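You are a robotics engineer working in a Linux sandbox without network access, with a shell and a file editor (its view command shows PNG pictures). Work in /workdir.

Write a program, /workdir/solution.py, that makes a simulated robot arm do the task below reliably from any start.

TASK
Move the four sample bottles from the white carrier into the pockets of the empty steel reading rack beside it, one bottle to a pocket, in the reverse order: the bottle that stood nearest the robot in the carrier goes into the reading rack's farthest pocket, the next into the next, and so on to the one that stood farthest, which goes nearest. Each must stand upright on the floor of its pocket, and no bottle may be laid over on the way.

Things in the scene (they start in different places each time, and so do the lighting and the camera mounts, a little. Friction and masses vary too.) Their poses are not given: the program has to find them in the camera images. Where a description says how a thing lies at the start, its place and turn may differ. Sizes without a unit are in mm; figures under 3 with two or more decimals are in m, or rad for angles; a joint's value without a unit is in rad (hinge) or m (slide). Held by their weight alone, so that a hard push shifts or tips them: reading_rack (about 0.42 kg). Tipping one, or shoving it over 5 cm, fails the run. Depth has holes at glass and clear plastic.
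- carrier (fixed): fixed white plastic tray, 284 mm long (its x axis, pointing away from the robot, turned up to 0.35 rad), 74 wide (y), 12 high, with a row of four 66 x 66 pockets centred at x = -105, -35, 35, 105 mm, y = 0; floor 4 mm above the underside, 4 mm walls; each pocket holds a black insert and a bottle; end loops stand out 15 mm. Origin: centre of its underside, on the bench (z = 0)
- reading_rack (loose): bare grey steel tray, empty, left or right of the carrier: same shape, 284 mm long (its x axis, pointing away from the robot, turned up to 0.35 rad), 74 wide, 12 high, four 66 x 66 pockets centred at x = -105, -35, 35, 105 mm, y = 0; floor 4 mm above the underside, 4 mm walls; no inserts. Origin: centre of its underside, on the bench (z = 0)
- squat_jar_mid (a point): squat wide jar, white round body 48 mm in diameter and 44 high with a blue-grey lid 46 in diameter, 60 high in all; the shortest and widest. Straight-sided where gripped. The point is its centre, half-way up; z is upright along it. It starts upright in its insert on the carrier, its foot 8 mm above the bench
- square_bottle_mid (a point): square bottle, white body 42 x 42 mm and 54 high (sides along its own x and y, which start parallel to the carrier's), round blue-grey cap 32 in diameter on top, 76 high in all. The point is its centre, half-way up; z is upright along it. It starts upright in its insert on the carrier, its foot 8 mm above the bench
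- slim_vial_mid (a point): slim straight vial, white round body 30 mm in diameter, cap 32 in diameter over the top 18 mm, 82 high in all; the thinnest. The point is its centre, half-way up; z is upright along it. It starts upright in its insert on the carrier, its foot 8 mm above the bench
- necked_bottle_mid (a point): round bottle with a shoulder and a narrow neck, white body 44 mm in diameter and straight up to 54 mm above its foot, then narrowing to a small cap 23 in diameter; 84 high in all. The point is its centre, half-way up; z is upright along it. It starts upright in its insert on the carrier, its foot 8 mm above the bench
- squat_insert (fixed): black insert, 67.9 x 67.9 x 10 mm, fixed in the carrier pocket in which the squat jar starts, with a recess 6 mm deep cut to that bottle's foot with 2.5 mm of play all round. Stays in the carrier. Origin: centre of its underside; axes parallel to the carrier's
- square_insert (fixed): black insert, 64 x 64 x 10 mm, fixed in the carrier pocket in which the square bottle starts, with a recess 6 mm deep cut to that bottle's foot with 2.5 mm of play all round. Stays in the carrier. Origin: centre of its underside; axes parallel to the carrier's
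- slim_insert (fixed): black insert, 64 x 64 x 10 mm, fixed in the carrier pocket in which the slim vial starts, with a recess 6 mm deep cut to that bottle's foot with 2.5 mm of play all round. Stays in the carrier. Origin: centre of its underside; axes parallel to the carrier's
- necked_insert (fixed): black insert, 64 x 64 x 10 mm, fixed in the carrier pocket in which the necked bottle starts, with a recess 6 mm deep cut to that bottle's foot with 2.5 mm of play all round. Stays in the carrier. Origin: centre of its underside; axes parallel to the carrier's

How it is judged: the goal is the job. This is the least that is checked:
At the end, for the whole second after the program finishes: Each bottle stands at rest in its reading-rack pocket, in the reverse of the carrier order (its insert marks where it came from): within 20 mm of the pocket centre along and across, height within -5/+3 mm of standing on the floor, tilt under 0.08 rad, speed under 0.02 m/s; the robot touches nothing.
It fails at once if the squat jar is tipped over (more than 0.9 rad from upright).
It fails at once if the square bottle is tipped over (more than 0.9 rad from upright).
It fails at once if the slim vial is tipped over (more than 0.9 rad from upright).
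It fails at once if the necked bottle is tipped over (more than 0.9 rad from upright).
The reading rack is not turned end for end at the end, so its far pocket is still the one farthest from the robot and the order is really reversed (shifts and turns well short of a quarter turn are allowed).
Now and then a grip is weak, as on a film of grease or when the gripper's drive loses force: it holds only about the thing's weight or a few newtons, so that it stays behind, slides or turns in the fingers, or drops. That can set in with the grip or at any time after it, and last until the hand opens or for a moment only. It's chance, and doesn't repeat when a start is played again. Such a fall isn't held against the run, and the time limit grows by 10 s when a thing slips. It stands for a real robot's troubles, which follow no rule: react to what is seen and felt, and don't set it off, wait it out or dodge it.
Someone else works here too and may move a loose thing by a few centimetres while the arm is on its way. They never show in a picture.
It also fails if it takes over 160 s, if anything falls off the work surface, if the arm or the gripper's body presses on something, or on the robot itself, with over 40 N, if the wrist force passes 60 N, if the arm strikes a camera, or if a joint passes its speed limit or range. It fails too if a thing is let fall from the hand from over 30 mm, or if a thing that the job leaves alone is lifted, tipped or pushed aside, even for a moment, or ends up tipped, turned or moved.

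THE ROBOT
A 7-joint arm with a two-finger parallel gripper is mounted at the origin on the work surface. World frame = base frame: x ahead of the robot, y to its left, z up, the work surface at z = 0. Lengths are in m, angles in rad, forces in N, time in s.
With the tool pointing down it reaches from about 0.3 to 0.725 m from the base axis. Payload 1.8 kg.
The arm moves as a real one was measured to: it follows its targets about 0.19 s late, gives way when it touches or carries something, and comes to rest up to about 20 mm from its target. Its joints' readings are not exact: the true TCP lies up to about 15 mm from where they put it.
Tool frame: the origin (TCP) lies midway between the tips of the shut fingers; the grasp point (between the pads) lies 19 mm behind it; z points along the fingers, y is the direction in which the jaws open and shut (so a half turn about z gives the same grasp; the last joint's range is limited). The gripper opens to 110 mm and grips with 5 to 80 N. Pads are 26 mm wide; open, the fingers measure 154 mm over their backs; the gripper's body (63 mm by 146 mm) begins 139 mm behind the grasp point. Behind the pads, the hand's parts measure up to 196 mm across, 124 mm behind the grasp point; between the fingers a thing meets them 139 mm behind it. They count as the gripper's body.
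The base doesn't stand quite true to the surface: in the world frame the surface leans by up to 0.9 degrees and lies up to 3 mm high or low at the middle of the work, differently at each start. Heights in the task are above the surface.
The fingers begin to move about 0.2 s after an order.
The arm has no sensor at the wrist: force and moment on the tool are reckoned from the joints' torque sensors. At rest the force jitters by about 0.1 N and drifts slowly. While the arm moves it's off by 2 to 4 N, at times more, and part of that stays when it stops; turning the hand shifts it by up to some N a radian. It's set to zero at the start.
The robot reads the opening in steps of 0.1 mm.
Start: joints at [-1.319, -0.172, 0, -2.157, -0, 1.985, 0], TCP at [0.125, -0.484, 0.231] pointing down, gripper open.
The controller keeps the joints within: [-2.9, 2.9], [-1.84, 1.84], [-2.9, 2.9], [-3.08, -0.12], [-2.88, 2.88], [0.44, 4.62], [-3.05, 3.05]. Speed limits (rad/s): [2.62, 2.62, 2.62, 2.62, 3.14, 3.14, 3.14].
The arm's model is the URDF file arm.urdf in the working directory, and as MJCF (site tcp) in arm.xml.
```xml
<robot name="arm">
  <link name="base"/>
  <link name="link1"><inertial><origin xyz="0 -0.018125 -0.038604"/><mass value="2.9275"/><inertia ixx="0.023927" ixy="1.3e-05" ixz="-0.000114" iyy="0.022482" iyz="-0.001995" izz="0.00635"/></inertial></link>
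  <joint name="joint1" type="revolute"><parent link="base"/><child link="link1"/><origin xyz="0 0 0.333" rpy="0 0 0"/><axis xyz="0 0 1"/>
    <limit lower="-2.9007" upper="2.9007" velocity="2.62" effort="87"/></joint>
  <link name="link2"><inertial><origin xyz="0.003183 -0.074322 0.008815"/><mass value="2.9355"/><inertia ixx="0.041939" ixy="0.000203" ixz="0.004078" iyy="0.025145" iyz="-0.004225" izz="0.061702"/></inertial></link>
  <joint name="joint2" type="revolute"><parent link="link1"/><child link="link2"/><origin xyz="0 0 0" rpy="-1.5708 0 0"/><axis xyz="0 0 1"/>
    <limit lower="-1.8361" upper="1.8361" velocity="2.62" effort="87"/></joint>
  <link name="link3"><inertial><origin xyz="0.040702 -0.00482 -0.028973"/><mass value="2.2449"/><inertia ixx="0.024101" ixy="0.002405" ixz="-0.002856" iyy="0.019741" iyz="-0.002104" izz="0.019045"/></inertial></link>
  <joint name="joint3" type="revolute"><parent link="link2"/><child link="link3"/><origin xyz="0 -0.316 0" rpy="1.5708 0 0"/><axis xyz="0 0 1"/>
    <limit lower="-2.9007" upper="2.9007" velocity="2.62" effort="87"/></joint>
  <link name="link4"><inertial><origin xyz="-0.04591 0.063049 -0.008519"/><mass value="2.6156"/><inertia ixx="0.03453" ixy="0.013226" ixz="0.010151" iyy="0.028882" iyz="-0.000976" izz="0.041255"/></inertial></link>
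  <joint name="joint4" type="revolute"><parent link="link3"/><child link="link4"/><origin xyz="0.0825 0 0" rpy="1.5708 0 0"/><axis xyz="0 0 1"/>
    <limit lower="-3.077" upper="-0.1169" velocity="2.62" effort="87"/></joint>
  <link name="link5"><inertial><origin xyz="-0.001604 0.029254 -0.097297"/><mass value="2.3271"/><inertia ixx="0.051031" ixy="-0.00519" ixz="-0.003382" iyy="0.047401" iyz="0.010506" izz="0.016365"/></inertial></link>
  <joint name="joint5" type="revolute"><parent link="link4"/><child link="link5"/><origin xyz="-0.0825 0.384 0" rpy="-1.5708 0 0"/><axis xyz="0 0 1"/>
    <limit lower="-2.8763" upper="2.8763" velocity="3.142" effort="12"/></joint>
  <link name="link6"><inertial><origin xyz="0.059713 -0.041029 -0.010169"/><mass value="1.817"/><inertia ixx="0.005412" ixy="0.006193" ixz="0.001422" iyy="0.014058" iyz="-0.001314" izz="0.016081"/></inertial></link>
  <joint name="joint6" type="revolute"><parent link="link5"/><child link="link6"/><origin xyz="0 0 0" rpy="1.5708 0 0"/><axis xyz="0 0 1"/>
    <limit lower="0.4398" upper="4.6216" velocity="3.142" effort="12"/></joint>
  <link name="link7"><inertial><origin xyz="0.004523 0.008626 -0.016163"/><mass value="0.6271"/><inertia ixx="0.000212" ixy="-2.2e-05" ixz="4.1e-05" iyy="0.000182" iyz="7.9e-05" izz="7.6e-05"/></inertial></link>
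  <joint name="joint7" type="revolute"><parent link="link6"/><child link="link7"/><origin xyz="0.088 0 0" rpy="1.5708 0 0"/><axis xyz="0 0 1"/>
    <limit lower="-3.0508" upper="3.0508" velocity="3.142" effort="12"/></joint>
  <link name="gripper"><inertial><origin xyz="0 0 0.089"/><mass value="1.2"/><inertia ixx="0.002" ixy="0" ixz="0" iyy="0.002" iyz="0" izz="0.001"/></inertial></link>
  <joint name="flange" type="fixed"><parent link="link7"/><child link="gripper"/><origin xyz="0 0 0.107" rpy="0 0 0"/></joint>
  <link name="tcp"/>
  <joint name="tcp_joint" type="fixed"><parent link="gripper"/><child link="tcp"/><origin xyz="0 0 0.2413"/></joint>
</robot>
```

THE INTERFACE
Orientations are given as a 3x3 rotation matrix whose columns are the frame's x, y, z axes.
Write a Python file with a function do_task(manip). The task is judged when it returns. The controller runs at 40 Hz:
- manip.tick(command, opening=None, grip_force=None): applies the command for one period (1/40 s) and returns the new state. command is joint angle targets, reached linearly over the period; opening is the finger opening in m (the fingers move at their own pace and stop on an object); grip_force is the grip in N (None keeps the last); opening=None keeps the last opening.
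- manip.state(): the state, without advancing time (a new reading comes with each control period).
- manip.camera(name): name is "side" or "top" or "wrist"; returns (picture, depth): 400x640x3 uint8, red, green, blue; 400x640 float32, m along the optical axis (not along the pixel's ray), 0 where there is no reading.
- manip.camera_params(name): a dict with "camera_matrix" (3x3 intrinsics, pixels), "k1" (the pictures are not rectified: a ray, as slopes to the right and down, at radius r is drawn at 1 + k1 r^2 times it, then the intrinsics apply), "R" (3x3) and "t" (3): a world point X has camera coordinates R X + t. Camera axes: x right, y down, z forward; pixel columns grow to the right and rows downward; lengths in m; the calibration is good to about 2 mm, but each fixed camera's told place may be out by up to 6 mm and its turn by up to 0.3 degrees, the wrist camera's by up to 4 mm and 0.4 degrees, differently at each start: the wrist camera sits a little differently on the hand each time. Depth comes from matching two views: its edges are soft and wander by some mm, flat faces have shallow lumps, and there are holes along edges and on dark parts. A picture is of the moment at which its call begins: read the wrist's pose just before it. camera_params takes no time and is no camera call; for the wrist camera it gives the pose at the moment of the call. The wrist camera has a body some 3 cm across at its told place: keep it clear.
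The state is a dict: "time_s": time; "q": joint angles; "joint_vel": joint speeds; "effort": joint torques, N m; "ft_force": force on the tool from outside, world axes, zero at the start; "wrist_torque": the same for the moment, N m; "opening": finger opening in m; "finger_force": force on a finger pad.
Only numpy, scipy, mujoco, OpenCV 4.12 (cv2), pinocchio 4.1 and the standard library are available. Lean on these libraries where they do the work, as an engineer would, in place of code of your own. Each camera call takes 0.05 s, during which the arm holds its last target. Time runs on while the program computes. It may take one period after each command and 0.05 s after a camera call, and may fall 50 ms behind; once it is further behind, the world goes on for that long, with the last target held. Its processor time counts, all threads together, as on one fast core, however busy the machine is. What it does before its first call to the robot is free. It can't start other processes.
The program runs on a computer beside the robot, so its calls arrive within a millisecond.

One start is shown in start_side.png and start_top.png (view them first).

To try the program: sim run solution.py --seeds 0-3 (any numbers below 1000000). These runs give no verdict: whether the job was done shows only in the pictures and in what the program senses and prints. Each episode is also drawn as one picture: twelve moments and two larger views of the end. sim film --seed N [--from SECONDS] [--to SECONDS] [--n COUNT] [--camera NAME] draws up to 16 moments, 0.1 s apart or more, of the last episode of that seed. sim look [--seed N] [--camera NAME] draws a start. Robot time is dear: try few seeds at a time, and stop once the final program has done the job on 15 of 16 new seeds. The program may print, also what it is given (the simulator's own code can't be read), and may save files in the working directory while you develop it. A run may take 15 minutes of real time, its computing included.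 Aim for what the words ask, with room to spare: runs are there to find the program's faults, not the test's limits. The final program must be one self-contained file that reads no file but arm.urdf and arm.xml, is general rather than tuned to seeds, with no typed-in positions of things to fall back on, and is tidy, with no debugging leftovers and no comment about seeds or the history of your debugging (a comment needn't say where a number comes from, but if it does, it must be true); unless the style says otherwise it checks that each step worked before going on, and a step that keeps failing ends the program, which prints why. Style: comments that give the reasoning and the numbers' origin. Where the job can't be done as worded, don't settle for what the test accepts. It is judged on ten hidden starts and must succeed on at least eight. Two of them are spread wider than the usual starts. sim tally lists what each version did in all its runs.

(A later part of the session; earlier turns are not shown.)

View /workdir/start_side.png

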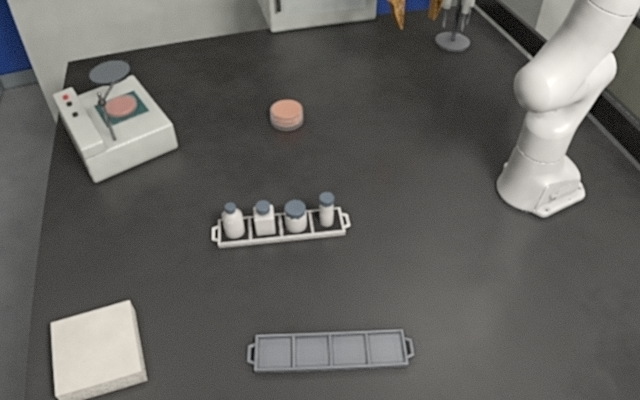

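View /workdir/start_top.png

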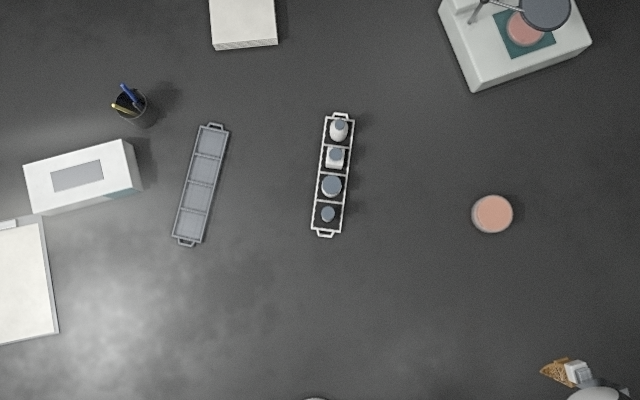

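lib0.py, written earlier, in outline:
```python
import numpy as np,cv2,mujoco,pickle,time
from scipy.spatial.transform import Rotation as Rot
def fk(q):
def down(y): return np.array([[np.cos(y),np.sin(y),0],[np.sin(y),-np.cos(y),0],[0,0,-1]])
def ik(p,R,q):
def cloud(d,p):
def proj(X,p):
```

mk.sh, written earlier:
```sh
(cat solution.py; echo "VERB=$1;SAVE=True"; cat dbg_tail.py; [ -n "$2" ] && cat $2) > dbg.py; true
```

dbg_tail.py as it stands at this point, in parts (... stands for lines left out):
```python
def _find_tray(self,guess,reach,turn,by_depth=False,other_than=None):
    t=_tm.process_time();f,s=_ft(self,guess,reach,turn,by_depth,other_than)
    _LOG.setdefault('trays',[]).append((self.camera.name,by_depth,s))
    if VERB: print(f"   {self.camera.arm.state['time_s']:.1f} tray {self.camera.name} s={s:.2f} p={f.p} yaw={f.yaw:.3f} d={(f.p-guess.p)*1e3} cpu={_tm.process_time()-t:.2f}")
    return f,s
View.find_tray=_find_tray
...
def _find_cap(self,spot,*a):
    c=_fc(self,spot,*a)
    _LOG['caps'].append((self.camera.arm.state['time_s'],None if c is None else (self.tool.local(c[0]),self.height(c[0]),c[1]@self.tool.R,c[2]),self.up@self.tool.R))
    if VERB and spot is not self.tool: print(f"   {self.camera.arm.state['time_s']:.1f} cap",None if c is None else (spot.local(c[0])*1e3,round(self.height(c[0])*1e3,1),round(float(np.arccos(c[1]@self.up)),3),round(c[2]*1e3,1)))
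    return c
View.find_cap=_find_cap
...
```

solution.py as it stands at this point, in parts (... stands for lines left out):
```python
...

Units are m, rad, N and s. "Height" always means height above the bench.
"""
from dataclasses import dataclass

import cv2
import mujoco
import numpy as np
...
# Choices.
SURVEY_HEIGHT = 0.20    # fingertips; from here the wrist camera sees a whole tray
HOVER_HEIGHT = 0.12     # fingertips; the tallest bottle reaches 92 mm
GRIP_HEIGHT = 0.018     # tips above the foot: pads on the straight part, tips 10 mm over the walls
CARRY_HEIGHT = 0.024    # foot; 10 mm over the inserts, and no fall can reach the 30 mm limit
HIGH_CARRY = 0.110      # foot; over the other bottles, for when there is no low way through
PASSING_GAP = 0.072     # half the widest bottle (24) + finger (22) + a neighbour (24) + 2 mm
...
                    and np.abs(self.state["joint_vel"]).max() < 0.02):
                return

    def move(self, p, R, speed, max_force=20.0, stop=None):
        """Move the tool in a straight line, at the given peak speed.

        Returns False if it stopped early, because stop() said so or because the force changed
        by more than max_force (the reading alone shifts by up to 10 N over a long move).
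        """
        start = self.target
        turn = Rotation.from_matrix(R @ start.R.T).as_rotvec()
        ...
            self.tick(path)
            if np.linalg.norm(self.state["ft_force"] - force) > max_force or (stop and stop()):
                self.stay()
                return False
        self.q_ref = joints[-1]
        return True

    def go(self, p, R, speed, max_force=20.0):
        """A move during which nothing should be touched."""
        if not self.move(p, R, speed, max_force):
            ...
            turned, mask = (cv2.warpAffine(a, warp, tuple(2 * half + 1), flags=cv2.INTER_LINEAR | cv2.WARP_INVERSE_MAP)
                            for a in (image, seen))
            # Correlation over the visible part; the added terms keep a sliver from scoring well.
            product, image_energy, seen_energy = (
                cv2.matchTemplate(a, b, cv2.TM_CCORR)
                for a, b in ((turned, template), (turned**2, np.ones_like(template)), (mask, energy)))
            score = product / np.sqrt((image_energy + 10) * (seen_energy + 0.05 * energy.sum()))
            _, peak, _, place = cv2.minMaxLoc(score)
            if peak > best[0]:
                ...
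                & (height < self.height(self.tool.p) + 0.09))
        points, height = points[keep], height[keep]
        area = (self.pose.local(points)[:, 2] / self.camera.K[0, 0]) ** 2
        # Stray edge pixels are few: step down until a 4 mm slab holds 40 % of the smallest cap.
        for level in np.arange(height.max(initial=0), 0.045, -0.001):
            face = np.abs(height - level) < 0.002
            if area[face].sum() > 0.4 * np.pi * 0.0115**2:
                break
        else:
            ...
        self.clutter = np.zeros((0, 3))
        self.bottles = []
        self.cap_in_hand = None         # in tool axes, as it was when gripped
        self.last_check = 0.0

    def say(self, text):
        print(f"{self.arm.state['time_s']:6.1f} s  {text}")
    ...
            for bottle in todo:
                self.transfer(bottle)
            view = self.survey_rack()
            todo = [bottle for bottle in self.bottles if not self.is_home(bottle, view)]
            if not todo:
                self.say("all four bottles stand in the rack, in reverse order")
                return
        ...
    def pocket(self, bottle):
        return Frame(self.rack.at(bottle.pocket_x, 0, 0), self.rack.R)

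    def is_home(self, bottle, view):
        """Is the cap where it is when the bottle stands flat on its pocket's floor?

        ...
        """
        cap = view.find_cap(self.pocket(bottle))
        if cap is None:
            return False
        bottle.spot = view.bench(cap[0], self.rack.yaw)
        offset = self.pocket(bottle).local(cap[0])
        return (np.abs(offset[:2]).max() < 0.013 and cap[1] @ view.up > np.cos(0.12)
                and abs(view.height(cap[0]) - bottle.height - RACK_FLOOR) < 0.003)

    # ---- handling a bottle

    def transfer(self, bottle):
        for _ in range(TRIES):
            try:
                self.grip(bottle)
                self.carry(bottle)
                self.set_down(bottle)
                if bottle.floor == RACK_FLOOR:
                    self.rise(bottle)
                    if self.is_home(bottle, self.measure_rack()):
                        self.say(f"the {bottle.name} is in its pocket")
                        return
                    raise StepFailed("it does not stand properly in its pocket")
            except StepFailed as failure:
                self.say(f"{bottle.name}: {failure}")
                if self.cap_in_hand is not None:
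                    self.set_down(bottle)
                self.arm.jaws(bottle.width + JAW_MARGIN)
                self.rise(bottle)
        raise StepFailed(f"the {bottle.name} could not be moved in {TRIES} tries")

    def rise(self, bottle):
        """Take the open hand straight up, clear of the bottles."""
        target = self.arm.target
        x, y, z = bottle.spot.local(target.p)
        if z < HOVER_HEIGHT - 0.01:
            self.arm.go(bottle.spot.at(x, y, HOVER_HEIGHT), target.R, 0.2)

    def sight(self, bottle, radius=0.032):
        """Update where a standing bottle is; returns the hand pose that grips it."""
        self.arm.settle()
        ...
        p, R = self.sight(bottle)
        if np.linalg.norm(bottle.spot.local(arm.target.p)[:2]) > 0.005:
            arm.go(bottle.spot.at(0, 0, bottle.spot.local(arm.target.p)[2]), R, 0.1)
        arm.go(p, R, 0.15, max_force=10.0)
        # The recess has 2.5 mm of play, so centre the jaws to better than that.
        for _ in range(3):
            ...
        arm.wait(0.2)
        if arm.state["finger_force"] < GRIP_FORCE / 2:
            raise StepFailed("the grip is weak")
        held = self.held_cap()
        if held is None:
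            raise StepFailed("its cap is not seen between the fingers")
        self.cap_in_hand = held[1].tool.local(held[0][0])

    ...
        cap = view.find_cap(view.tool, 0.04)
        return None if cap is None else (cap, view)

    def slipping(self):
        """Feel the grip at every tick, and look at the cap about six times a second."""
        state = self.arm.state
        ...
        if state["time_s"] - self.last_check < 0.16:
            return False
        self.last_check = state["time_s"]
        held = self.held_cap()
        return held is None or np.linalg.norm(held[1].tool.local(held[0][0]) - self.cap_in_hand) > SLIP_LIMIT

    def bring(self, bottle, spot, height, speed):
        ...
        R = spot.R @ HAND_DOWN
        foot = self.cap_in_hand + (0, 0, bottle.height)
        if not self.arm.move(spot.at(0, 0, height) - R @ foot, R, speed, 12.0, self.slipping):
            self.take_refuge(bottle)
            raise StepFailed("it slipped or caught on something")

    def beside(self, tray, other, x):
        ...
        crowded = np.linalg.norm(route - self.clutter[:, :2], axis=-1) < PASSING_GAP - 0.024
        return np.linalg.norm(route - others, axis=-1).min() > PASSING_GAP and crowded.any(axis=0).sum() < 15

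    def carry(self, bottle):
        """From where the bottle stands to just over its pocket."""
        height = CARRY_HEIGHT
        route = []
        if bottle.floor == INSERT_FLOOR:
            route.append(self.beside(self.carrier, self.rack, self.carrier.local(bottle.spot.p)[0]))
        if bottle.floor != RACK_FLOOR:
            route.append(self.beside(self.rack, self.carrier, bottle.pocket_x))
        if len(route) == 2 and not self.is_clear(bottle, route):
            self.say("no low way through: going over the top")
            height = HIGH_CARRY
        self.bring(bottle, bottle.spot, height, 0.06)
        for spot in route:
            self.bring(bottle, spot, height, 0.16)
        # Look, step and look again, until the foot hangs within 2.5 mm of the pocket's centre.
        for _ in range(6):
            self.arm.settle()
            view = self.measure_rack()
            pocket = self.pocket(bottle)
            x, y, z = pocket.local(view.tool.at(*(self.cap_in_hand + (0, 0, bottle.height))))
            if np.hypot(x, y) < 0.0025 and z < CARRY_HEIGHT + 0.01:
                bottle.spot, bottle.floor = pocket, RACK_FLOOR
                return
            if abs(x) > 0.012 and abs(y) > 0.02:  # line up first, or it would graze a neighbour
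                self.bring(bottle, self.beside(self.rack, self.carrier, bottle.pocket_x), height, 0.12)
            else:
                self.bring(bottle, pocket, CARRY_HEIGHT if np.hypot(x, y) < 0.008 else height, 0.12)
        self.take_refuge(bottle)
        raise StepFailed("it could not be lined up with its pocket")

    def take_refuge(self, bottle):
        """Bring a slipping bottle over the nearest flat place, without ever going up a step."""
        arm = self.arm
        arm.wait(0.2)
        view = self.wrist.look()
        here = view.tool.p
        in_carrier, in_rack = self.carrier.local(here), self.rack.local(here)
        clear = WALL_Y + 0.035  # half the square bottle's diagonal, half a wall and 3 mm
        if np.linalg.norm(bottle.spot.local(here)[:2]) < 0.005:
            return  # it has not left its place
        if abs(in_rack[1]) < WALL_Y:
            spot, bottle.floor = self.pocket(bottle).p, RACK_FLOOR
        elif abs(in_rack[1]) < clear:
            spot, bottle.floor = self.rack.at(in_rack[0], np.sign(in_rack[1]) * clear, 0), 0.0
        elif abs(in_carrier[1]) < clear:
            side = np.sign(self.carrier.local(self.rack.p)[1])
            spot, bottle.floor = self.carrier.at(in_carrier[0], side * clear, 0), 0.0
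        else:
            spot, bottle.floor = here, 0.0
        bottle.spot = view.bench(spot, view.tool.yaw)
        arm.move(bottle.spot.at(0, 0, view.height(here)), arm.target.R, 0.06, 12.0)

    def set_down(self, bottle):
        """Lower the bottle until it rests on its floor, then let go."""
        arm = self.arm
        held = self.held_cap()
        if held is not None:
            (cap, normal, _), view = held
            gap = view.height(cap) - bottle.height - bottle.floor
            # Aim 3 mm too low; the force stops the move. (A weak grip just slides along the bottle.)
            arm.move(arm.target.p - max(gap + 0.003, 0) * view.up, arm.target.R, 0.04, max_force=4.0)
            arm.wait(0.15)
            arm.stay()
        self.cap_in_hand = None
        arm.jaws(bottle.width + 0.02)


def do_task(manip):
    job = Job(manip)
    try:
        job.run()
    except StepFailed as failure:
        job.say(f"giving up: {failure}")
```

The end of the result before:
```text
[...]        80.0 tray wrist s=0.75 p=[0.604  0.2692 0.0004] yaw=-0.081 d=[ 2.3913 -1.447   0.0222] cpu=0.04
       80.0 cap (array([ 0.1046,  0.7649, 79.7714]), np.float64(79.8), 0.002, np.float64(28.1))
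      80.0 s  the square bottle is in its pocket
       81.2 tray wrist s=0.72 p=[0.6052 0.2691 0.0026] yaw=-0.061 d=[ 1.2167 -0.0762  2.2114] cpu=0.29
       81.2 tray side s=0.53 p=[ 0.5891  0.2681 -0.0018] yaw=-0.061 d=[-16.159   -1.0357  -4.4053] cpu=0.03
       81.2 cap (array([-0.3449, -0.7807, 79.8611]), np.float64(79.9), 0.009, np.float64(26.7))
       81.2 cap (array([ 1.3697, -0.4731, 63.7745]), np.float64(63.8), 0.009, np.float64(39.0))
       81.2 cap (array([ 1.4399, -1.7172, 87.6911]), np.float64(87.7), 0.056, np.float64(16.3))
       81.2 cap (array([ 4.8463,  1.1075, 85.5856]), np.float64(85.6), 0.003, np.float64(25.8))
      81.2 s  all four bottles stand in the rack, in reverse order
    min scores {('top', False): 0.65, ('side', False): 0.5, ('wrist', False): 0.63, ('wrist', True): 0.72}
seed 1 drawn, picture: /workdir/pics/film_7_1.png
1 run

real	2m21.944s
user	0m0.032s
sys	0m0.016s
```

```bash
cd /workdir; cat > pl.py <<'E'
from lib0 import *
import glob,sys
L=pickle.load(open(sorted(glob.glob('d/r_*'))[int(sys.argv[1])],'rb'))
a,b=float(sys.argv[2]),float(sys.argv[3])
src=open('v2.py').read();exec(src[src.index('def plot'):src.index('L=7')])
T=[x for x in L['ticks'] if a<=x[1]['time_s']<=b]
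t=np.array([s['time_s'] for _,s,_ in T]);P=np.array([fk(s['q'])[0] for _,s,_ in T]);Pr=np.array([fk(q)[0] for q,_,_ in T])
Pr[:-1]=Pr[1:]
A=np.array([Rot.from_matrix(fk(s['q'])[1]@fk(q)[1].T).as_rotvec() for q,s,_ in T])
plot([('z',t,[P[:,2],Pr[:,2]]),('err',t,np.clip(P-Pr,-.01,.01).T),('ang',t,np.clip(A,-.03,.03).T),('f',t,np.array([s['ft_force'] for _,s,_ in T]).T),('op',t,[s['opening'] for _,s,_ in T]),('ff',t,[s['finger_force'] for _,s,_ in T])],'m3.png')
if len(sys.argv)>4:
  for tt,c,up in L['caps']:
    if a<=tt<=b:
        s=T[min(np.searchsorted(t,tt),len(T)-1)][1]
        print(round(tt,2),None if c is None else (c[0]*1e3,round(float(c[1]*1e3),1),c[2][:2],round(float(c[3]*1e3),1)),up[:2],round(s['finger_force'],1),s['opening'])
E
python3 pl.py -1 10 36; python3 pl.py -1 14 20 c;python3 pl.py -1 10 36
```

View /workdir/m3.png

View /workdir/pics/film_7_1.png

```text
15.07 (array([ -2.3247,   0.7494, -64.3466]), 89.8, array([0.0034, 0.0011]), 25.4) [0.0014 0.0017] 25.0 0.028968
15.14 (array([ -2.2726,   0.9486, -64.3477]), 89.8, array([0.0046, 0.0047]), 25.3) [0.0016 0.0017] 25.0 0.028968
15.32 (array([ -2.2541,   0.8132, -64.3318]), 90.1, array([0.0062, 0.0038]), 25.6) [-0.0009  0.0008] 25.0 0.028968
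15.49 (array([ -2.5317,   0.7017, -64.337 ]), 99.5, array([ 0.0034, -0.0003]), 25.5) [-0.0044  0.0005] 25.0 0.028968
15.67 (array([ -2.8158,   0.7568, -64.3433]), 107.9, array([-0.0009, -0.003 ]), 25.1) [-0.0028  0.0006] 25.0 0.028968
15.84 (array([ -2.7234,   0.7179, -64.3551]), 107.8, array([-0.0001,  0.0043]), 25.2) [-0.0028  0.0006] 25.0 0.028968
16.02 (array([ -2.3956,   0.8158, -64.3724]), 107.0, array([-0.    ,  0.0018]), 25.2) [-0.0039  0.0002] 25.0 0.028968
16.19 (array([ -2.5346,   0.9864, -64.323 ]), 104.4, array([0.0054, 0.0027]), 25.1) [-0.0059  0.0003] 25.0 0.028968
16.37 (array([ -2.6299,   1.1309, -64.3118]), 104.8, array([0.0002, 0.009 ]), 25.1) [-0.0051  0.0011] 25.0 0.028968
16.54 (array([ -2.3724,   0.8545, -64.3643]), 107.2, array([ 0.0051, -0.0005]), 25.4) [-0.0054  0.0015] 25.0 0.028968
16.72 (array([ -2.3377,   0.8593, -64.3305]), 106.9, array([0.0041, 0.008 ]), 25.6) [-0.0053  0.0018] 25.0 0.028968
16.89 (array([ -2.2429,   0.8794, -64.3549]), 106.5, array([0.0058, 0.0055]), 25.7) [-0.0061  0.0018] 25.0 0.028968
17.69 (array([ -2.9019,   1.0735, -57.2822]), 99.4, array([0.0005, 0.002 ]), 24.6) [-0.0062  0.002 ] 25.0 0.027548000000000003
```

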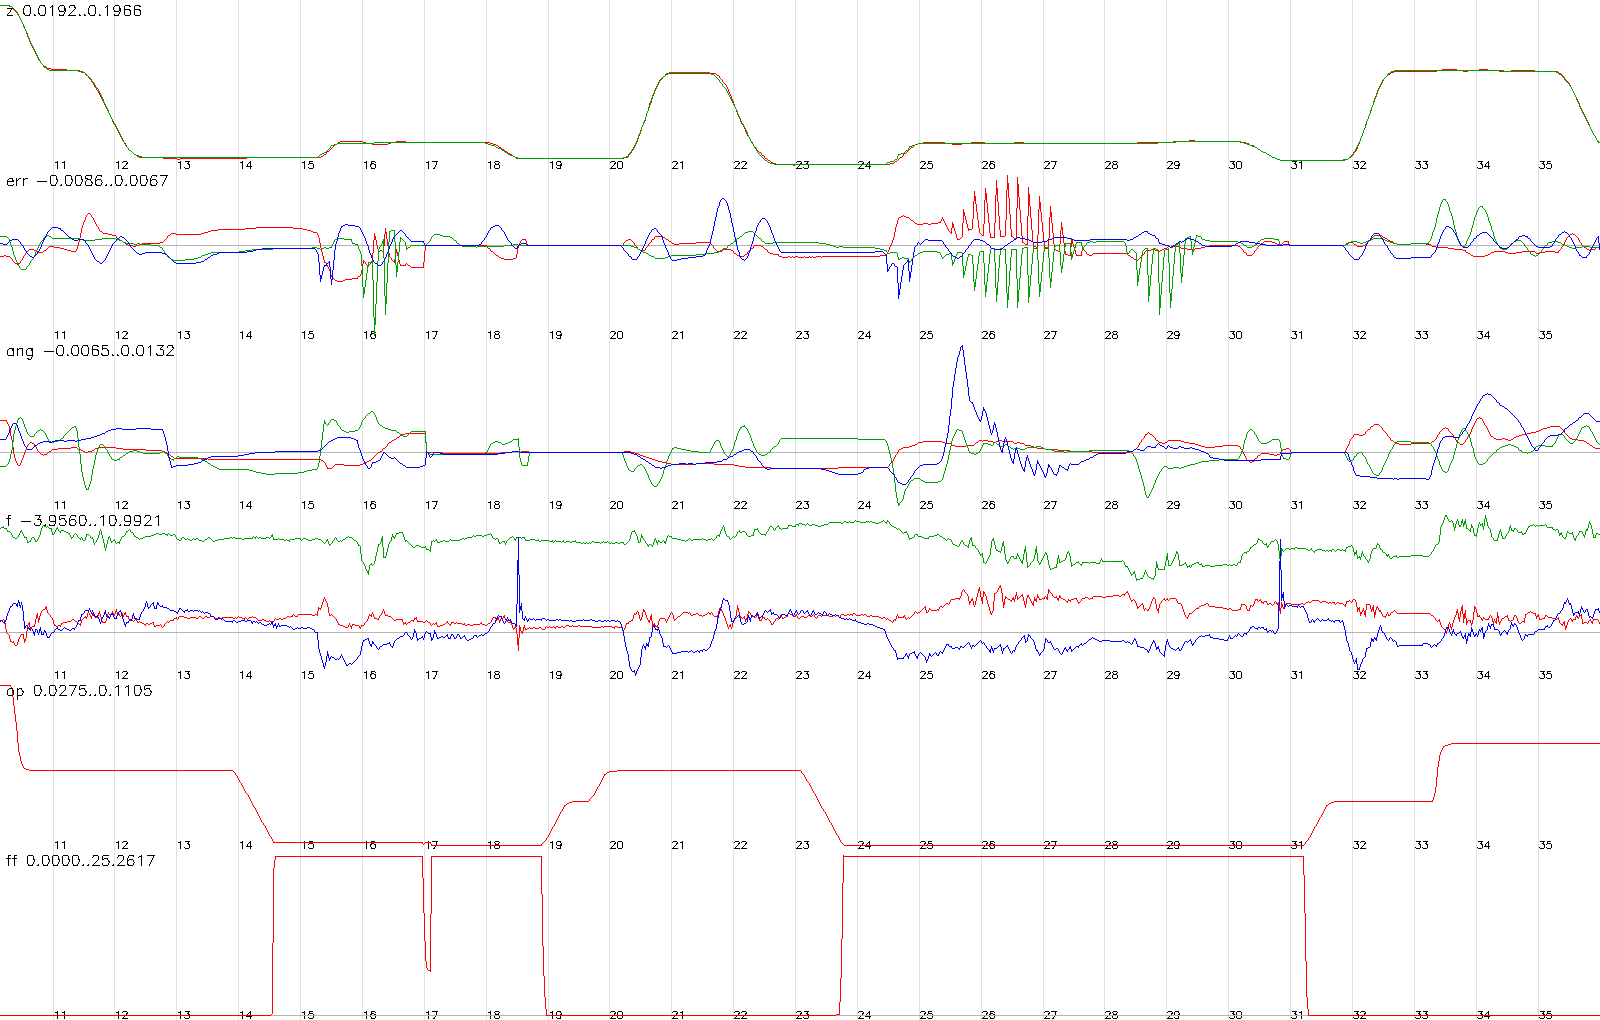

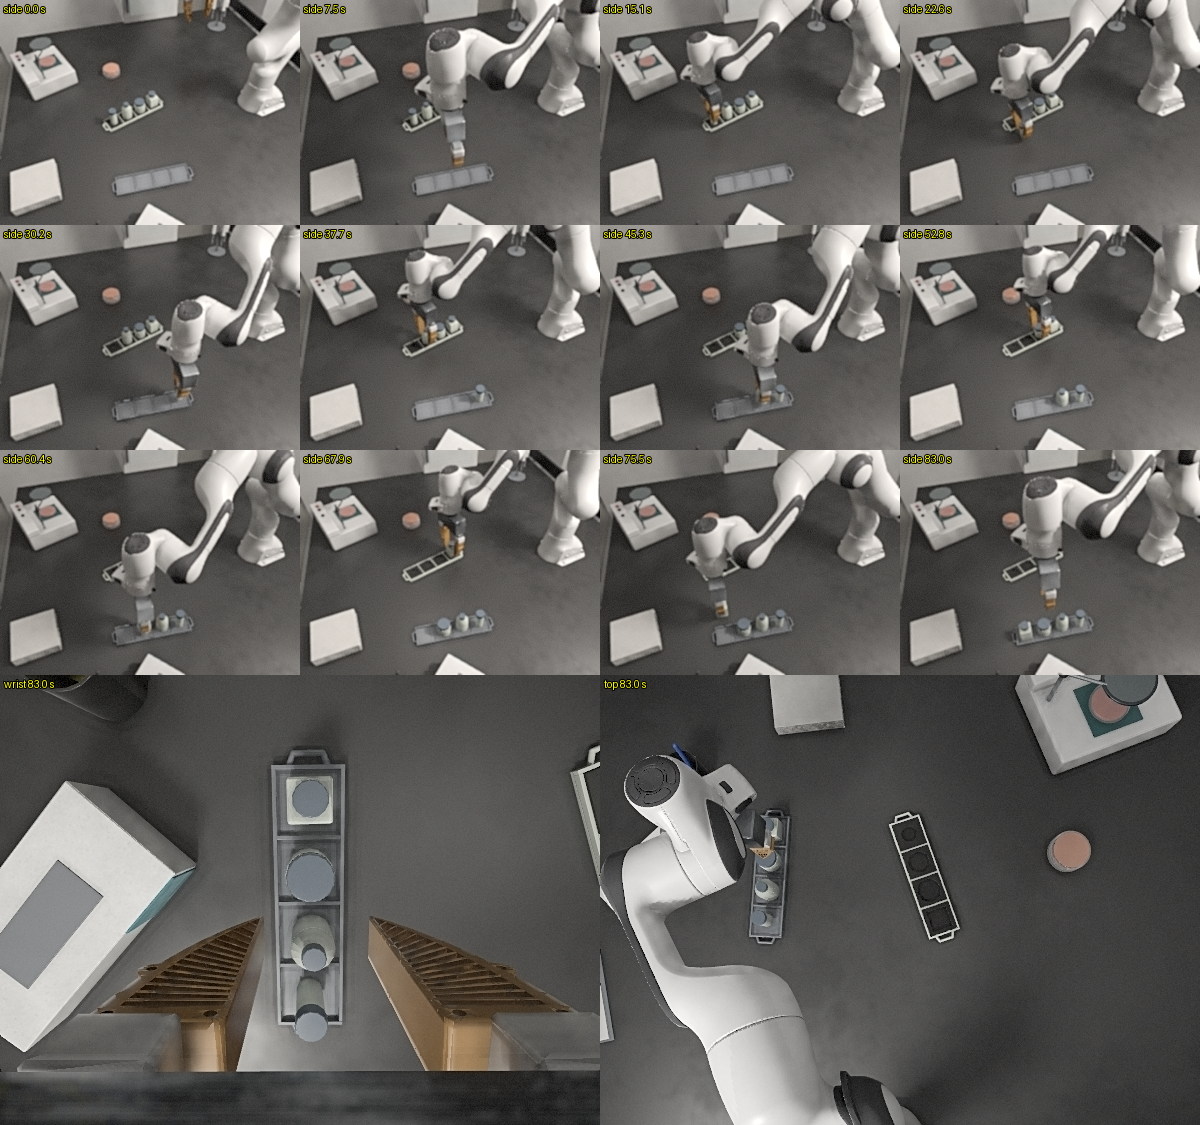

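```bash
cd /workdir; python3 - <<'E'
s=open('solution.py').read()
def rep(a,b):
    global s
    assert s.count(a)==1,a
    s=s.replace(a,b)
rep('''GRIP_HEIGHT = 0.018     # tips above the foot: pads on the straight part, tips 10 mm over the walls
''','''GRIP_HEIGHT = 0.018     # tips above the foot, which puts the pads on every bottle's straight part
LOWEST_TIP = 0.023      # 9 mm over the inserts; the wrist camera's height may be 4 mm out
''')
rep('''        Returns False if it stopped early, because stop() said so or because the force changed
        by more than max_force (the reading alone shifts by up to 10 N over a long move).
''','''        Returns False if it stopped early, because stop() said so or because the force rose by
        more than max_force. The reading drifts by 10 N over a long move, so it is compared with
        its own average over the last second or so.
''')
rep('''                return False
        self.q_ref''','''                return False
            force = force + self.DT * (self.state["ft_force"] - force)
        self.q_ref''')
rep("def move(self, p, R, speed, max_force=20.0,","def move(self, p, R, speed, max_force=15.0,")
rep("def go(self, p, R, speed, max_force=20.0)","def go(self, p, R, speed, max_force=15.0)")
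rep("holds 40 % of the smallest cap","holds 30 % of the smallest cap")
rep("> 0.4 * np.pi","> 0.3 * np.pi")
rep('''            todo = [bottle for bottle in self.bottles if not self.is_home(bottle, view)]
''','''            # From this far the smallest cap's slope is too noisy to judge; transfer() has done so.
            todo = [bottle for bottle in self.bottles if not self.is_home(bottle, view, max_tilt=0.3)]
''')
rep("def is_home(self, bottle, view):","def is_home(self, bottle, view, max_tilt=0.07):")
rep("np.cos(0.12)","np.cos(max_tilt)")
a=s.index("    def transfer(");b=s.index("    def rise(")
s=s[:a]+'''    def transfer(self, bottle):
        """Move one bottle into its pocket; after a mishap, start again from where it then stands."""
        for _ in range(TRIES):
            try:
                self.grip(bottle)
                self.carry(bottle)
                self.place(bottle)
                self.let_go(bottle)
                if not self.is_home(bottle, self.measure_rack()):
                    raise StepFailed("it does not stand properly in its pocket")
                self.say(f"the {bottle.name} is in its pocket")
                return
            except StepFailed as failure:
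                self.say(f"{bottle.name}: {failure}")
                if self.cap_in_hand is not None:
                    self.take_refuge(bottle)
                self.let_go(bottle)
        raise StepFailed(f"the {bottle.name} could not be moved in {TRIES} tries")

    def let_go(self, bottle):
        self.cap_in_hand = None
        self.arm.jaws(bottle.width + JAW_MARGIN)
        if self.arm.state["opening"] < bottle.width + 0.01:
            raise StepFailed("the fingers do not open")
        self.rise(bottle)

'''+s[b:]
a=s.index("    def sight(");b=s.index("        arm.go(p, R, 0.15")
s=s[:a]+'''    def sight(self, bottle):
        """Update where a standing bottle is; returns the hand pose that grips it."""
        self.arm.settle()
        view = self.wrist.look()
        # It may have been shifted or dropped: if it is not on its spot, look 40 mm all round.
        for x, y in sorted(product((0, -0.04, 0.04), repeat=2), key=np.linalg.norm):
            cap = view.find_cap(Frame(bottle.spot.at(x, y, 0), bottle.spot.R))
            if cap is not None and (x or y):  # that may be only a part of it
                cap = view.find_cap(Frame(cap[0], bottle.spot.R))
            if cap is None or any(np.linalg.norm(other.spot.local(cap[0])[:2]) < 0.025
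                                  for other in self.bottles if other is not bottle):
                continue
            foot = view.height(cap[0]) - bottle.height
            if -0.005 < foot < 0.02:
                bottle.spot = view.bench(cap[0], bottle.spot.yaw)
                return bottle.spot.at(0, 0, max(foot + GRIP_HEIGHT, LOWEST_TIP)), bottle.spot.R @ HAND_DOWN
        raise StepFailed("it is not standing anywhere near where it should be")

    def grip(self, bottle):
        arm = self.arm
        self.follow_rack()
        arm.opening = bottle.width + JAW_MARGIN
        arm.go(bottle.spot.at(0, 0, HOVER_HEIGHT), bottle.spot.R @ HAND_DOWN, 0.4)
        p, R = self.sight(bottle)
        if np.linalg.norm(bottle.spot.local(arm.target.p)[:2]) > 0.005:
            arm.go(bottle.spot.at(0, 0, HOVER_HEIGHT), R, 0.1)
'''+s[b:]
a=s.index("        held = self.held_cap()\n        if held is None:\n            raise");b=s.index("    def slipping(")
s=s[:a]+'''        view, cap = self.look_in_hand()
        if cap is None:
            raise StepFailed("its cap is not seen between the fingers")
        self.cap_in_hand = view.tool.local(cap[0])

    def look_in_hand(self):
        view = self.wrist.look()
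        return view, view.find_cap(view.tool, 0.04)

'''+s[b:]
rep('''        held = self.held_cap()
        return held is None or np.linalg.norm(held[1].tool.local(held[0][0]) - self.cap_in_hand) > SLIP_LIMIT
''','''        view, cap = self.look_in_hand()
        return cap is None or np.linalg.norm(view.tool.local(cap[0]) - self.cap_in_hand) > SLIP_LIMIT
''')
rep('''            self.take_refuge(bottle)
            raise StepFailed("it slipped or''','''            raise StepFailed("it slipped or''')
a=s.index("    def carry(");b=s.index("def do_task")
s=s[:a]+'''    def carry(self, bottle):
        """Lift the bottle and take it to the side of the rack, level with its pocket."""
        self.carry_height = CARRY_HEIGHT
        route = []
        if bottle.floor == INSERT_FLOOR:
            route.append(self.beside(self.carrier, self.rack, self.carrier.local(bottle.spot.p)[0]))
        if bottle.floor != RACK_FLOOR:
            route.append(self.beside(self.rack, self.carrier, bottle.pocket_x))
        if len(route) == 2 and not self.is_clear(bottle, route):
            self.say("no low way through: going over the top")
            self.carry_height = HIGH_CARRY
        self.bring(bottle, bottle.spot, self.carry_height, 0.06)
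        for spot in route:
            self.bring(bottle, spot, self.carry_height, 0.16)

    def place(self, bottle):
        """Look, step and look again until the foot hangs over the pocket's centre, then lower it."""
        for _ in range(8):
            self.arm.settle()
            view = self.measure_rack()
            pocket = self.pocket(bottle)
            x, y, z = pocket.local(view.tool.at(*(self.cap_in_hand + (0, 0, bottle.height))))
            if abs(x) > 0.012 and abs(y) > 0.02:  # line up first, or it would graze a neighbour
                self.bring(bottle, self.beside(self.rack, self.carrier, bottle.pocket_x), self.carry_height, 0.12)
            elif np.hypot(x, y) > 0.008:
                self.bring(bottle, pocket, self.carry_height, 0.12)
            elif np.hypot(x, y) > 0.003 or z > CARRY_HEIGHT + 0.01:
                self.bring(bottle, pocket, CARRY_HEIGHT, 0.08)
            else:
                bottle.spot, bottle.floor = pocket, RACK_FLOOR
                if self.lower(bottle):
                    return
                self.say(f"{bottle.name}: it came down on something other than the pocket's floor")
                self.bring(bottle, pocket, CARRY_HEIGHT, 0.06)
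        raise StepFailed("it could not be lined up with its pocket")

    def lower(self, bottle):
        """Lower the held bottle until it rests; True if that is on the floor it was meant for."""
        arm = self.arm
        for _ in range(2):  # a jolt in the force reading can end the first attempt early
            view, cap = self.look_in_hand()
            if cap is None:
                return False
            # Aim 3 mm too low and let the force stop the move. (A weak grip just slides instead.)
            gap = view.height(cap[0]) - bottle.height - bottle.floor
            arm.move(arm.target.p - max(gap + 0.003, 0) * view.up, arm.target.R, 0.03, max_force=4.0)
            arm.wait(0.15)
            arm.stay()
            view, cap = self.look_in_hand()
            if cap is not None and view.height(cap[0]) - bottle.height - bottle.floor < 0.002:
                return True
        return False

    def take_refuge(self, bottle):
        """Set a slipping bottle down, upright, on the nearest flat place.

        Its foot may already be dragging, so the way there must not lead up a step.
        """
        arm = self.arm
        arm.wait(0.2)
        view, cap = self.look_in_hand()
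        if cap is None:  # it has left the hand: the next grip looks for it here
            bottle.spot, bottle.floor = view.bench(view.tool.p, view.tool.yaw), 0.0
            return
        top, axis, _ = cap
        foot = top - bottle.height * axis
        in_carrier, in_rack = self.carrier.local(foot), self.rack.local(foot)
        clear = WALL_Y + 0.035  # half the square bottle's diagonal, half a wall and 3 mm
        if np.linalg.norm(bottle.spot.local(foot)[:2]) < 0.012:
            spot = bottle.spot.p
        elif abs(in_rack[1]) < WALL_Y and abs(in_rack[0] - bottle.pocket_x) < WALL_Y:
            spot, bottle.floor = self.pocket(bottle).p, RACK_FLOOR
        elif abs(in_rack[1]) < clear:
            spot, bottle.floor = self.rack.at(in_rack[0], np.sign(in_rack[1]) * clear, 0), 0.0
        elif abs(in_carrier[1]) < clear:
            side = np.sign(self.carrier.local(self.rack.p)[1])
            spot, bottle.floor = self.carrier.at(in_carrier[0], side * clear, 0), 0.0
        else:
            spot, bottle.floor = foot, 0.0
        bottle.spot = view.bench(spot, view.tool.yaw)
        self.stand_over_spot(bottle, view, cap)
        self.lower(bottle)
        # Dragging can tilt it: put that right before the fingers open.
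        for _ in range(2):
            view, cap = self.look_in_hand()
            if cap is None or cap[1] @ view.up > np.cos(0.06):
                break
            self.stand_over_spot(bottle, view, cap)
            self.lower(bottle)

    def stand_over_spot(self, bottle, view, cap):
        """Bring the foot over the bottle's spot, tilting the hand if the bottle has turned in it."""
        top, axis, _ = cap
        foot = top - bottle.height * axis
        turn = Rotation.from_rotvec(np.cross(axis, view.up)).as_matrix()
        p = bottle.spot.at(0, 0, view.height(foot)) + turn @ (view.tool.p - foot)
        self.arm.move(p, turn @ view.tool.R, 0.06, max_force=12.0)


'''+s[b:]
rep("from dataclasses import dataclass\n","from dataclasses import dataclass\nfrom itertools import product\n")
rep("product, image_energy, seen_energy","overlap, image_energy, seen_energy")
rep("score = product /","score = overlap /")
rep("        self.last_check = 0.0\n","        self.carry_height = CARRY_HEIGHT\n        self.last_check = 0.0\n")
open('solution.py','w').write(s)
E
sed -i 's/if VERB and spot is not self.tool/if VERB>1 and spot is not self.tool/; s/    if VERB: print/    if VERB>1 or s<.45: print/' dbg_tail.py
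sh mk.sh 1; time sim run dbg.py --seeds 2-5
```

```text
seed 2: ran (73.18 s, 3.48 s of it while the program computed)
  peaks (forces smoothed over 0.04 s; joint_speed as a share of its limit): {'wrist_N': 5.1, 'joint_speed': 0.4}; upsets: ['reading_rack was moved 19 mm at 12.5 s']
  printed:
       3.9 tray side s=0.44 p=[ 0.552  -0.1364 -0.0087] yaw=-0.320 d=[-8.8315 11.4555 -7.3217] cpu=0.03
       5.5 s  carrier, near to far: slim vial, squat jar, necked bottle, square bottle
       5.5 tray side s=0.42 p=[ 0.5539 -0.137  -0.0084] yaw=-0.320 d=[ 1.8971 -0.6318  0.2409] cpu=0.14
       15.3 tray side s=0.45 p=[ 0.5699 -0.1462 -0.0082] yaw=-0.300 d=[17.9221 -9.7363  0.4495] cpu=0.14
      15.3 s  the rack has been moved
       16.6 tray side s=0.44 p=[ 0.5691 -0.1455 -0.0084] yaw=-0.300 d=[ 2.0672 -6.8723 -3.7865] cpu=0.12
       18.3 tray side s=0.44 p=[ 0.5691 -0.1455 -0.0084] yaw=-0.301 d=[ 2.0643 -6.8747 -3.5262] cpu=0.14
       21.9 tray side s=0.43 p=[ 0.5695 -0.1441 -0.0083] yaw=-0.321 d=[ 3.183  -3.1279 -2.8948] cpu=0.13
      21.9 s  the square bottle is in its pocket
       21.9 tray side s=0.45 p=[ 0.5698 -0.1448 -0.0085] yaw=-0.321 d=[ 1.9153 -0.5949 -3.1032] cpu=0.14
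       30.1 tray side s=0.45 p=[ 0.5698 -0.1448 -0.0084] yaw=-0.321 d=[ 1.9166 -0.5959 -3.0702] cpu=0.14
       32.3 tray side s=0.42 p=[ 0.569  -0.1456 -0.0085] yaw=-0.321 d=[ 1.9137 -6.9337 -1.97  ] cpu=0.13
       36.0 tray side s=0.43 p=[ 0.5695 -0.1442 -0.0083] yaw=-0.321 d=[ 3.1723 -3.145  -1.3568] cpu=0.13
      36.0 s  the necked bottle is in its pocket
       36.0 tray side s=0.43 p=[ 0.5703 -0.1457 -0.0086] yaw=-0.321 d=[ 3.1726 -3.1438 -1.4512] cpu=0.13
       46.4 tray side s=0.41 p=[ 0.5709 -0.1439 -0.0084] yaw=-0.321 d=[ 3.8034 -1.2481 -1.2853] cpu=0.13
       48.1 tray side s=0.41 p=[ 0.5704 -0.1439 -0.0084] yaw=-0.321 d=[ 4.4313 -5.6869 -0.3266] cpu=0.12
       52.0 tray side s=0.40 p=[ 0.5695 -0.1442 -0.0085] yaw=-0.321 d=[ 3.1633 -3.1614  0.0199] cpu=0.13
      52.0 s  the squat jar is in its pocket
       52.0 tray side s=0.40 p=[ 0.5709 -0.1439 -0.0084] yaw=-0.321 d=[ 3.7935 -1.2666  0.3019] cpu=0.12
       64.0 tray side s=0.36 p=[ 0.5709 -0.1439 -0.0084] yaw=-0.321 d=[ 3.7939 -1.266   0.2406] cpu=0.12
       66.2 tray side s=0.38 p=[ 0.5702 -0.1445 -0.0084] yaw=-0.321 d=[ 5.0541 -3.8066  1.1784] cpu=0.13
       69.8 tray side s=0.40 p=[ 0.5695 -0.1443 -0.0085] yaw=-0.321 d=[ 3.1535 -3.1798  1.6683] cpu=0.12
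      69.8 s  the slim vial is in its pocket
       71.5 tray side s=0.41 p=[ 0.5701 -0.1441 -0.0084] yaw=-0.321 d=[-6.2917 12.7261 -7.155 ] cpu=0.03
      71.5 s  all four bottles stand in the rack, in reverse order
    min scores {('wrist', False): 0.68, ('wrist', True): 0.72, ('top', False): 0.63, ('side', False): 0.36}
seed 3: ran (73.2 s, 3.38 s of it while the program computed)
  peaks (forces smoothed over 0.04 s; joint_speed as a share of its limit): {'wrist_N': 5.29, 'joint_speed': 0.35}; upsets: ['reading_rack was moved 25 mm at 4.6 s']
  printed:
       8.0 s  carrier, near to far: squat jar, necked bottle, square bottle, slim vial
      24.1 s  the slim vial is in its pocket
      39.7 s  the square bottle is in its pocket
      54.4 s  the necked bottle is in its pocket
      69.9 s  the squat jar is in its pocket
      71.5 s  all four bottles stand in the rack, in reverse order
    min scores {('wrist', False): 0.65, ('top', False): 0.53, ('side', False): 0.52, ('wrist', True): 0.74}
seed 4: ran (77.51 s, 3.43 s of it while the program computed)
  peaks (forces smoothed over 0.04 s; joint_speed as a share of its limit): {'wrist_N': 4.83, 'joint_speed': 0.43}
  printed:
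       6.2 s  carrier, near to far: necked bottle, slim vial, square bottle, squat jar
      20.3 s  the squat jar is in its pocket
      35.0 s  the square bottle is in its pocket
      40.8 s  slim vial: the grip is weak
      56.8 s  the slim vial is in its pocket
      74.2 s  the necked bottle is in its pocket
      75.8 s  all four bottles stand in the rack, in reverse order
    min scores {('wrist', False): 0.66, ('wrist', True): 0.73, ('side', False): 0.51, ('top', False): 0.56}
seed 5: ran (81.66 s, 3.48 s of it while the program computed)
  peaks (forces smoothed over 0.04 s; joint_speed as a share of its limit): {'wrist_N': 4.29, 'joint_speed': 0.4}
  printed:
       6.9 s  carrier, near to far: slim vial, necked bottle, square bottle, squat jar
      23.7 s  the squat jar is in its pocket
      39.6 s  the square bottle is in its pocket
      45.7 s  necked bottle: it slipped or caught on something
      62.6 s  the necked bottle is in its pocket
      78.4 s  the slim vial is in its pocket
      80.0 s  all four bottles stand in the rack, in reverse order
    min scores {('wrist', False): 0.68, ('top', False): 0.6, ('side', False): 0.51, ('wrist', True): 0.73}
seed 2 drawn, picture: /workdir/pics/film_11_2.png
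seed 3 drawn, picture: /workdir/pics/film_11_3.png
seed 4 drawn, picture: /workdir/pics/film_11_4.png
seed 5 drawn, picture: /workdir/pics/film_11_5.png
4 run

real	2m53.336s
user	0m0.023s
sys	0m0.010s
```

View /workdir/pics/film_11_2.png

View /workdir/pics/film_11_5.png

```bash
cd /workdir; for i in -1 -2 -3 -4; do python3 - $i <<'E'
import pickle,glob,sys,numpy as np
np.set_printoptions(precision=3,suppress=True,linewidth=170)
L=pickle.load(open(sorted(glob.glob('d/r_*'))[int(sys.argv[1])],'rb'))
print(sys.argv[1],[round(x[1]['time_s'],1) for x in L['ticks'] if 1<x[1]['finger_force']<20][:40], sum(c is None for _,c,_ in L['caps']))
if sys.argv[1]=='-1':
  for t,c,u in L['caps']:
    if 42.5<t<50:print(round(t,2),c[0]*1e3,round(c[1]*1e3,1),c[2][:2])
E
done
```

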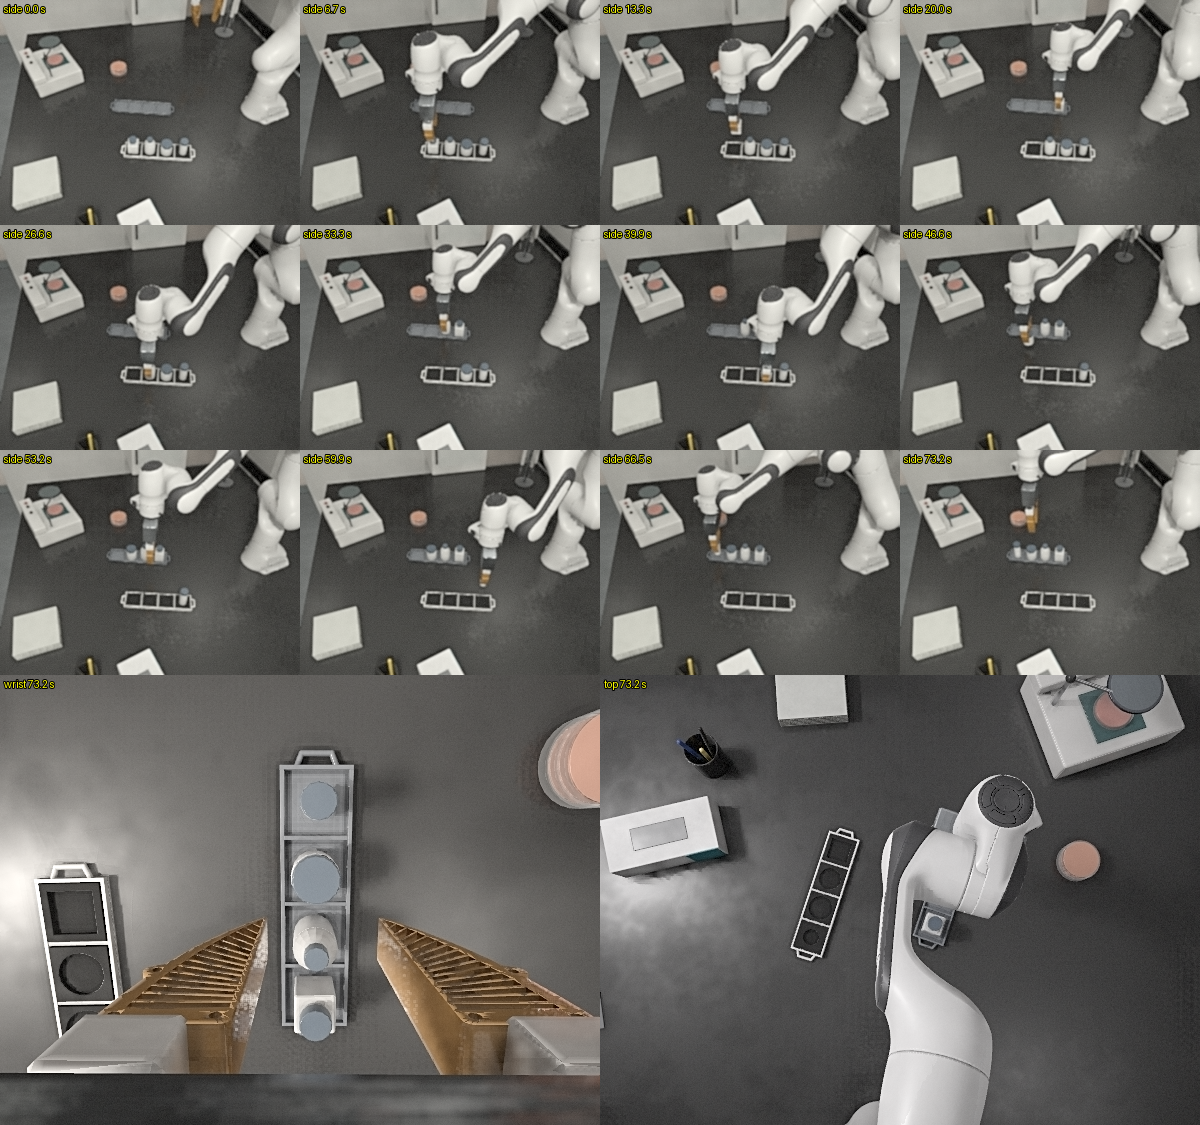

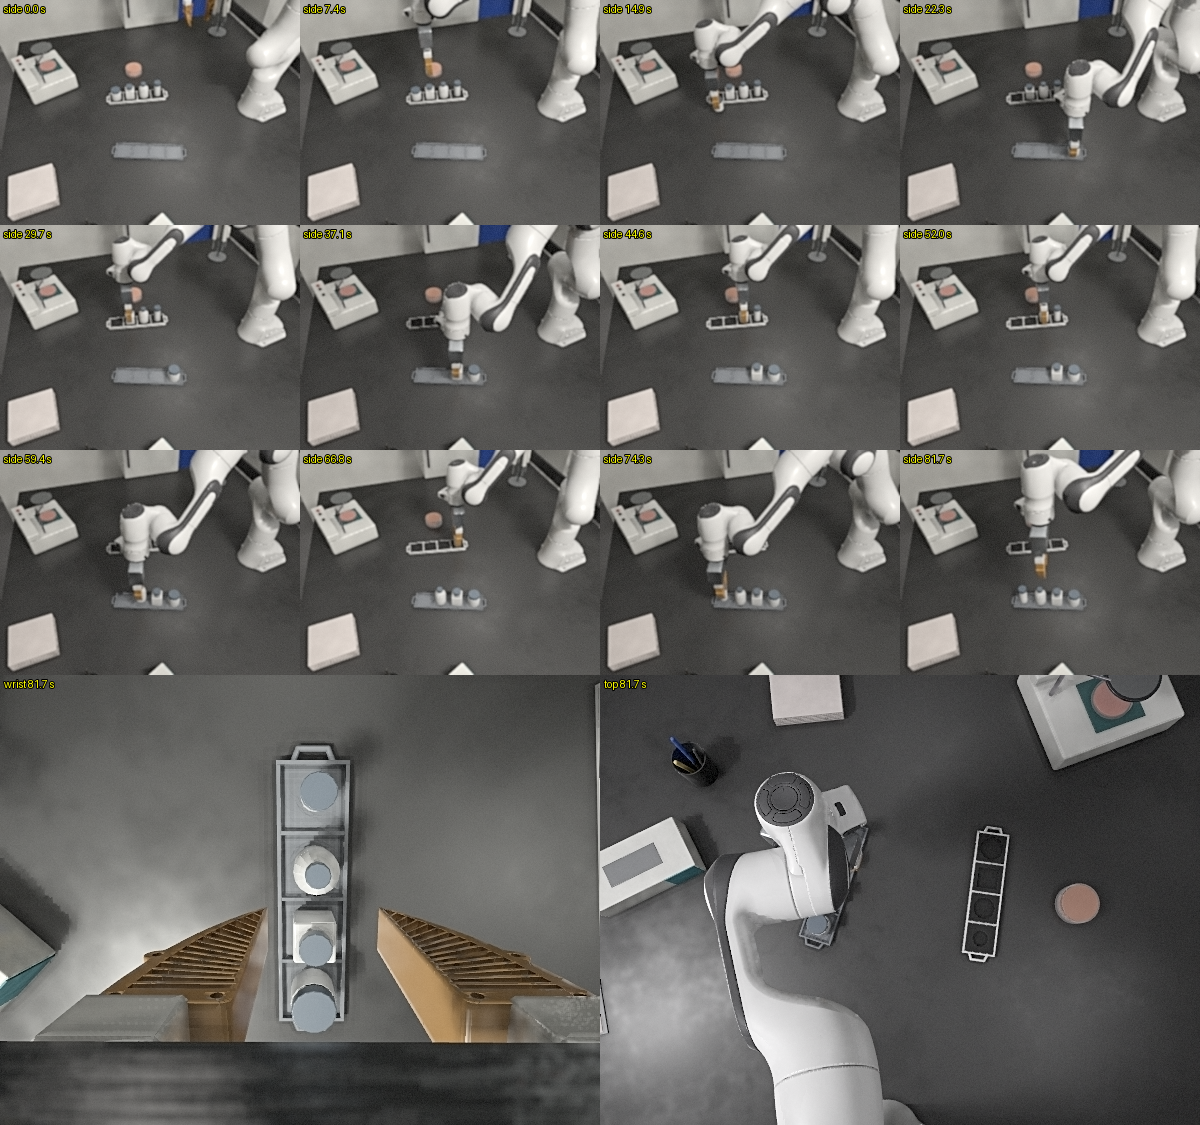

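```text
-1 [10.6, 20.1, 26.4, 34.2, 34.2, 41.5, 41.5, 50.3, 50.3, 57.5, 68.1, 68.1] 0
42.61 [ -1.021  -0.141 -42.348] 86.0 [ 0.001 -0.   ]
42.78 [ -0.933  -0.102 -42.313] 85.7 [0.002 0.001]
42.96 [ -1.022  -0.089 -42.331] 84.4 [0.001 0.   ]
43.13 [ -0.922  -0.099 -42.347] 82.0 [0.003 0.   ]
43.31 [ -0.888   0.055 -42.325] 82.7 [ 0.001 -0.   ]
43.48 [ -0.972   0.032 -42.365] 83.6 [0.004 0.001]
43.66 [ -0.812   0.107 -42.366] 82.5 [ 0.001 -0.001]
43.83 [ -1.025   0.056 -42.333] 81.9 [ 0.002 -0.002]
44.01 [ -0.789  -0.026 -42.338] 81.9 [0.001 0.001]
44.18 [ -0.997   0.092 -42.354] 82.6 [0.002 0.001]
44.36 [ -0.891   0.137 -42.361] 83.8 [-0.     0.001]
44.53 [ -0.906  -0.033 -42.349] 82.9 [ 0.002 -0.001]
44.71 [ -0.885  -0.016 -42.336] 82.2 [0.002 0.002]
44.88 [ -0.833  -0.208 -42.369] 83.2 [ 0.001 -0.   ]
45.06 [ -0.988  -0.344 -42.317] 83.8 [-0.001  0.002]
45.23 [ -0.913  -0.282 -42.308] 83.3 [0.002 0.001]
45.41 [ -1.006  -0.211 -42.317] 83.3 [ 0.001 -0.   ]
45.58 [ -1.116  -0.315 -42.309] 83.9 [0.002 0.001]
45.76 [ -0.917  -0.381 -42.296] 84.0 [0.002 0.002]
45.93 [ -1.051  -0.459 -42.272] 83.8 [0.001 0.004]
46.11 [ -0.924  -0.452 -42.285] 83.8 [ 0.001 -0.   ]
46.28 [ -1.021  -0.534 -42.293] 84.1 [0.001 0.001]
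46.58 [ -1.207  -0.369 -42.297] 84.1 [0.002 0.001]
46.76 [ -1.107  -0.547 -42.306] 84.1 [0. 0.]
46.93 [ -1.127  -0.417 -42.289] 83.4 [-0.001  0.003]
47.11 [ -0.965  -0.397 -42.276] 82.6 [-0.    -0.002]
47.28 [ -1.005  -0.447 -42.281] 83.5 [0.001 0.   ]
47.46 [ -1.045  -0.668 -42.303] 84.4 [0.    0.001]
47.63 [ -1.103  -0.691 -42.27 ] 84.1 [-0.001  0.002]
47.81 [ -1.095  -0.753 -42.304] 83.7 [ 0. -0.]
47.98 [ -1.035  -0.65  -42.284] 83.7 [0.001 0.002]
48.08 [ -1.1    -0.716 -42.275] 83.6 [0.002 0.001]
49.96 [ -0.998  -0.793 -42.318] 64.1 [ 0.002 -0.001]
-2 [12.0, 21.9, 22.0, 29.4, 37.8, 45.1, 45.1, 45.7, 45.8, 45.8, 45.8, 45.8, 45.9, 45.9, 45.9, 45.9, 46.0, 46.0, 46.1, 46.1, 46.1, 46.1, 46.2, 46.2, 46.2, 46.2, 47.4, 47.5, 52.8, 52.9, 60.8, 60.8, 67.5, 76.6, 76.6] 0
-3 [9.8, 18.5, 18.6, 25.2, 25.4, 25.5, 25.5, 25.5, 25.5, 25.6, 25.6, 25.6, 25.6, 25.7, 25.7, 25.8, 25.8, 25.9, 25.9, 25.9, 25.9, 26.0, 26.0, 26.1, 26.1, 26.1, 26.2, 26.2, 26.2, 26.3, 26.3, 26.4, 26.4, 26.4, 26.4, 26.5, 26.5, 26.6, 26.6, 26.6] 0
-4 [22.4, 29.9, 37.9, 45.0, 45.1, 52.6, 52.6, 59.8, 68.2, 68.2] 0
```

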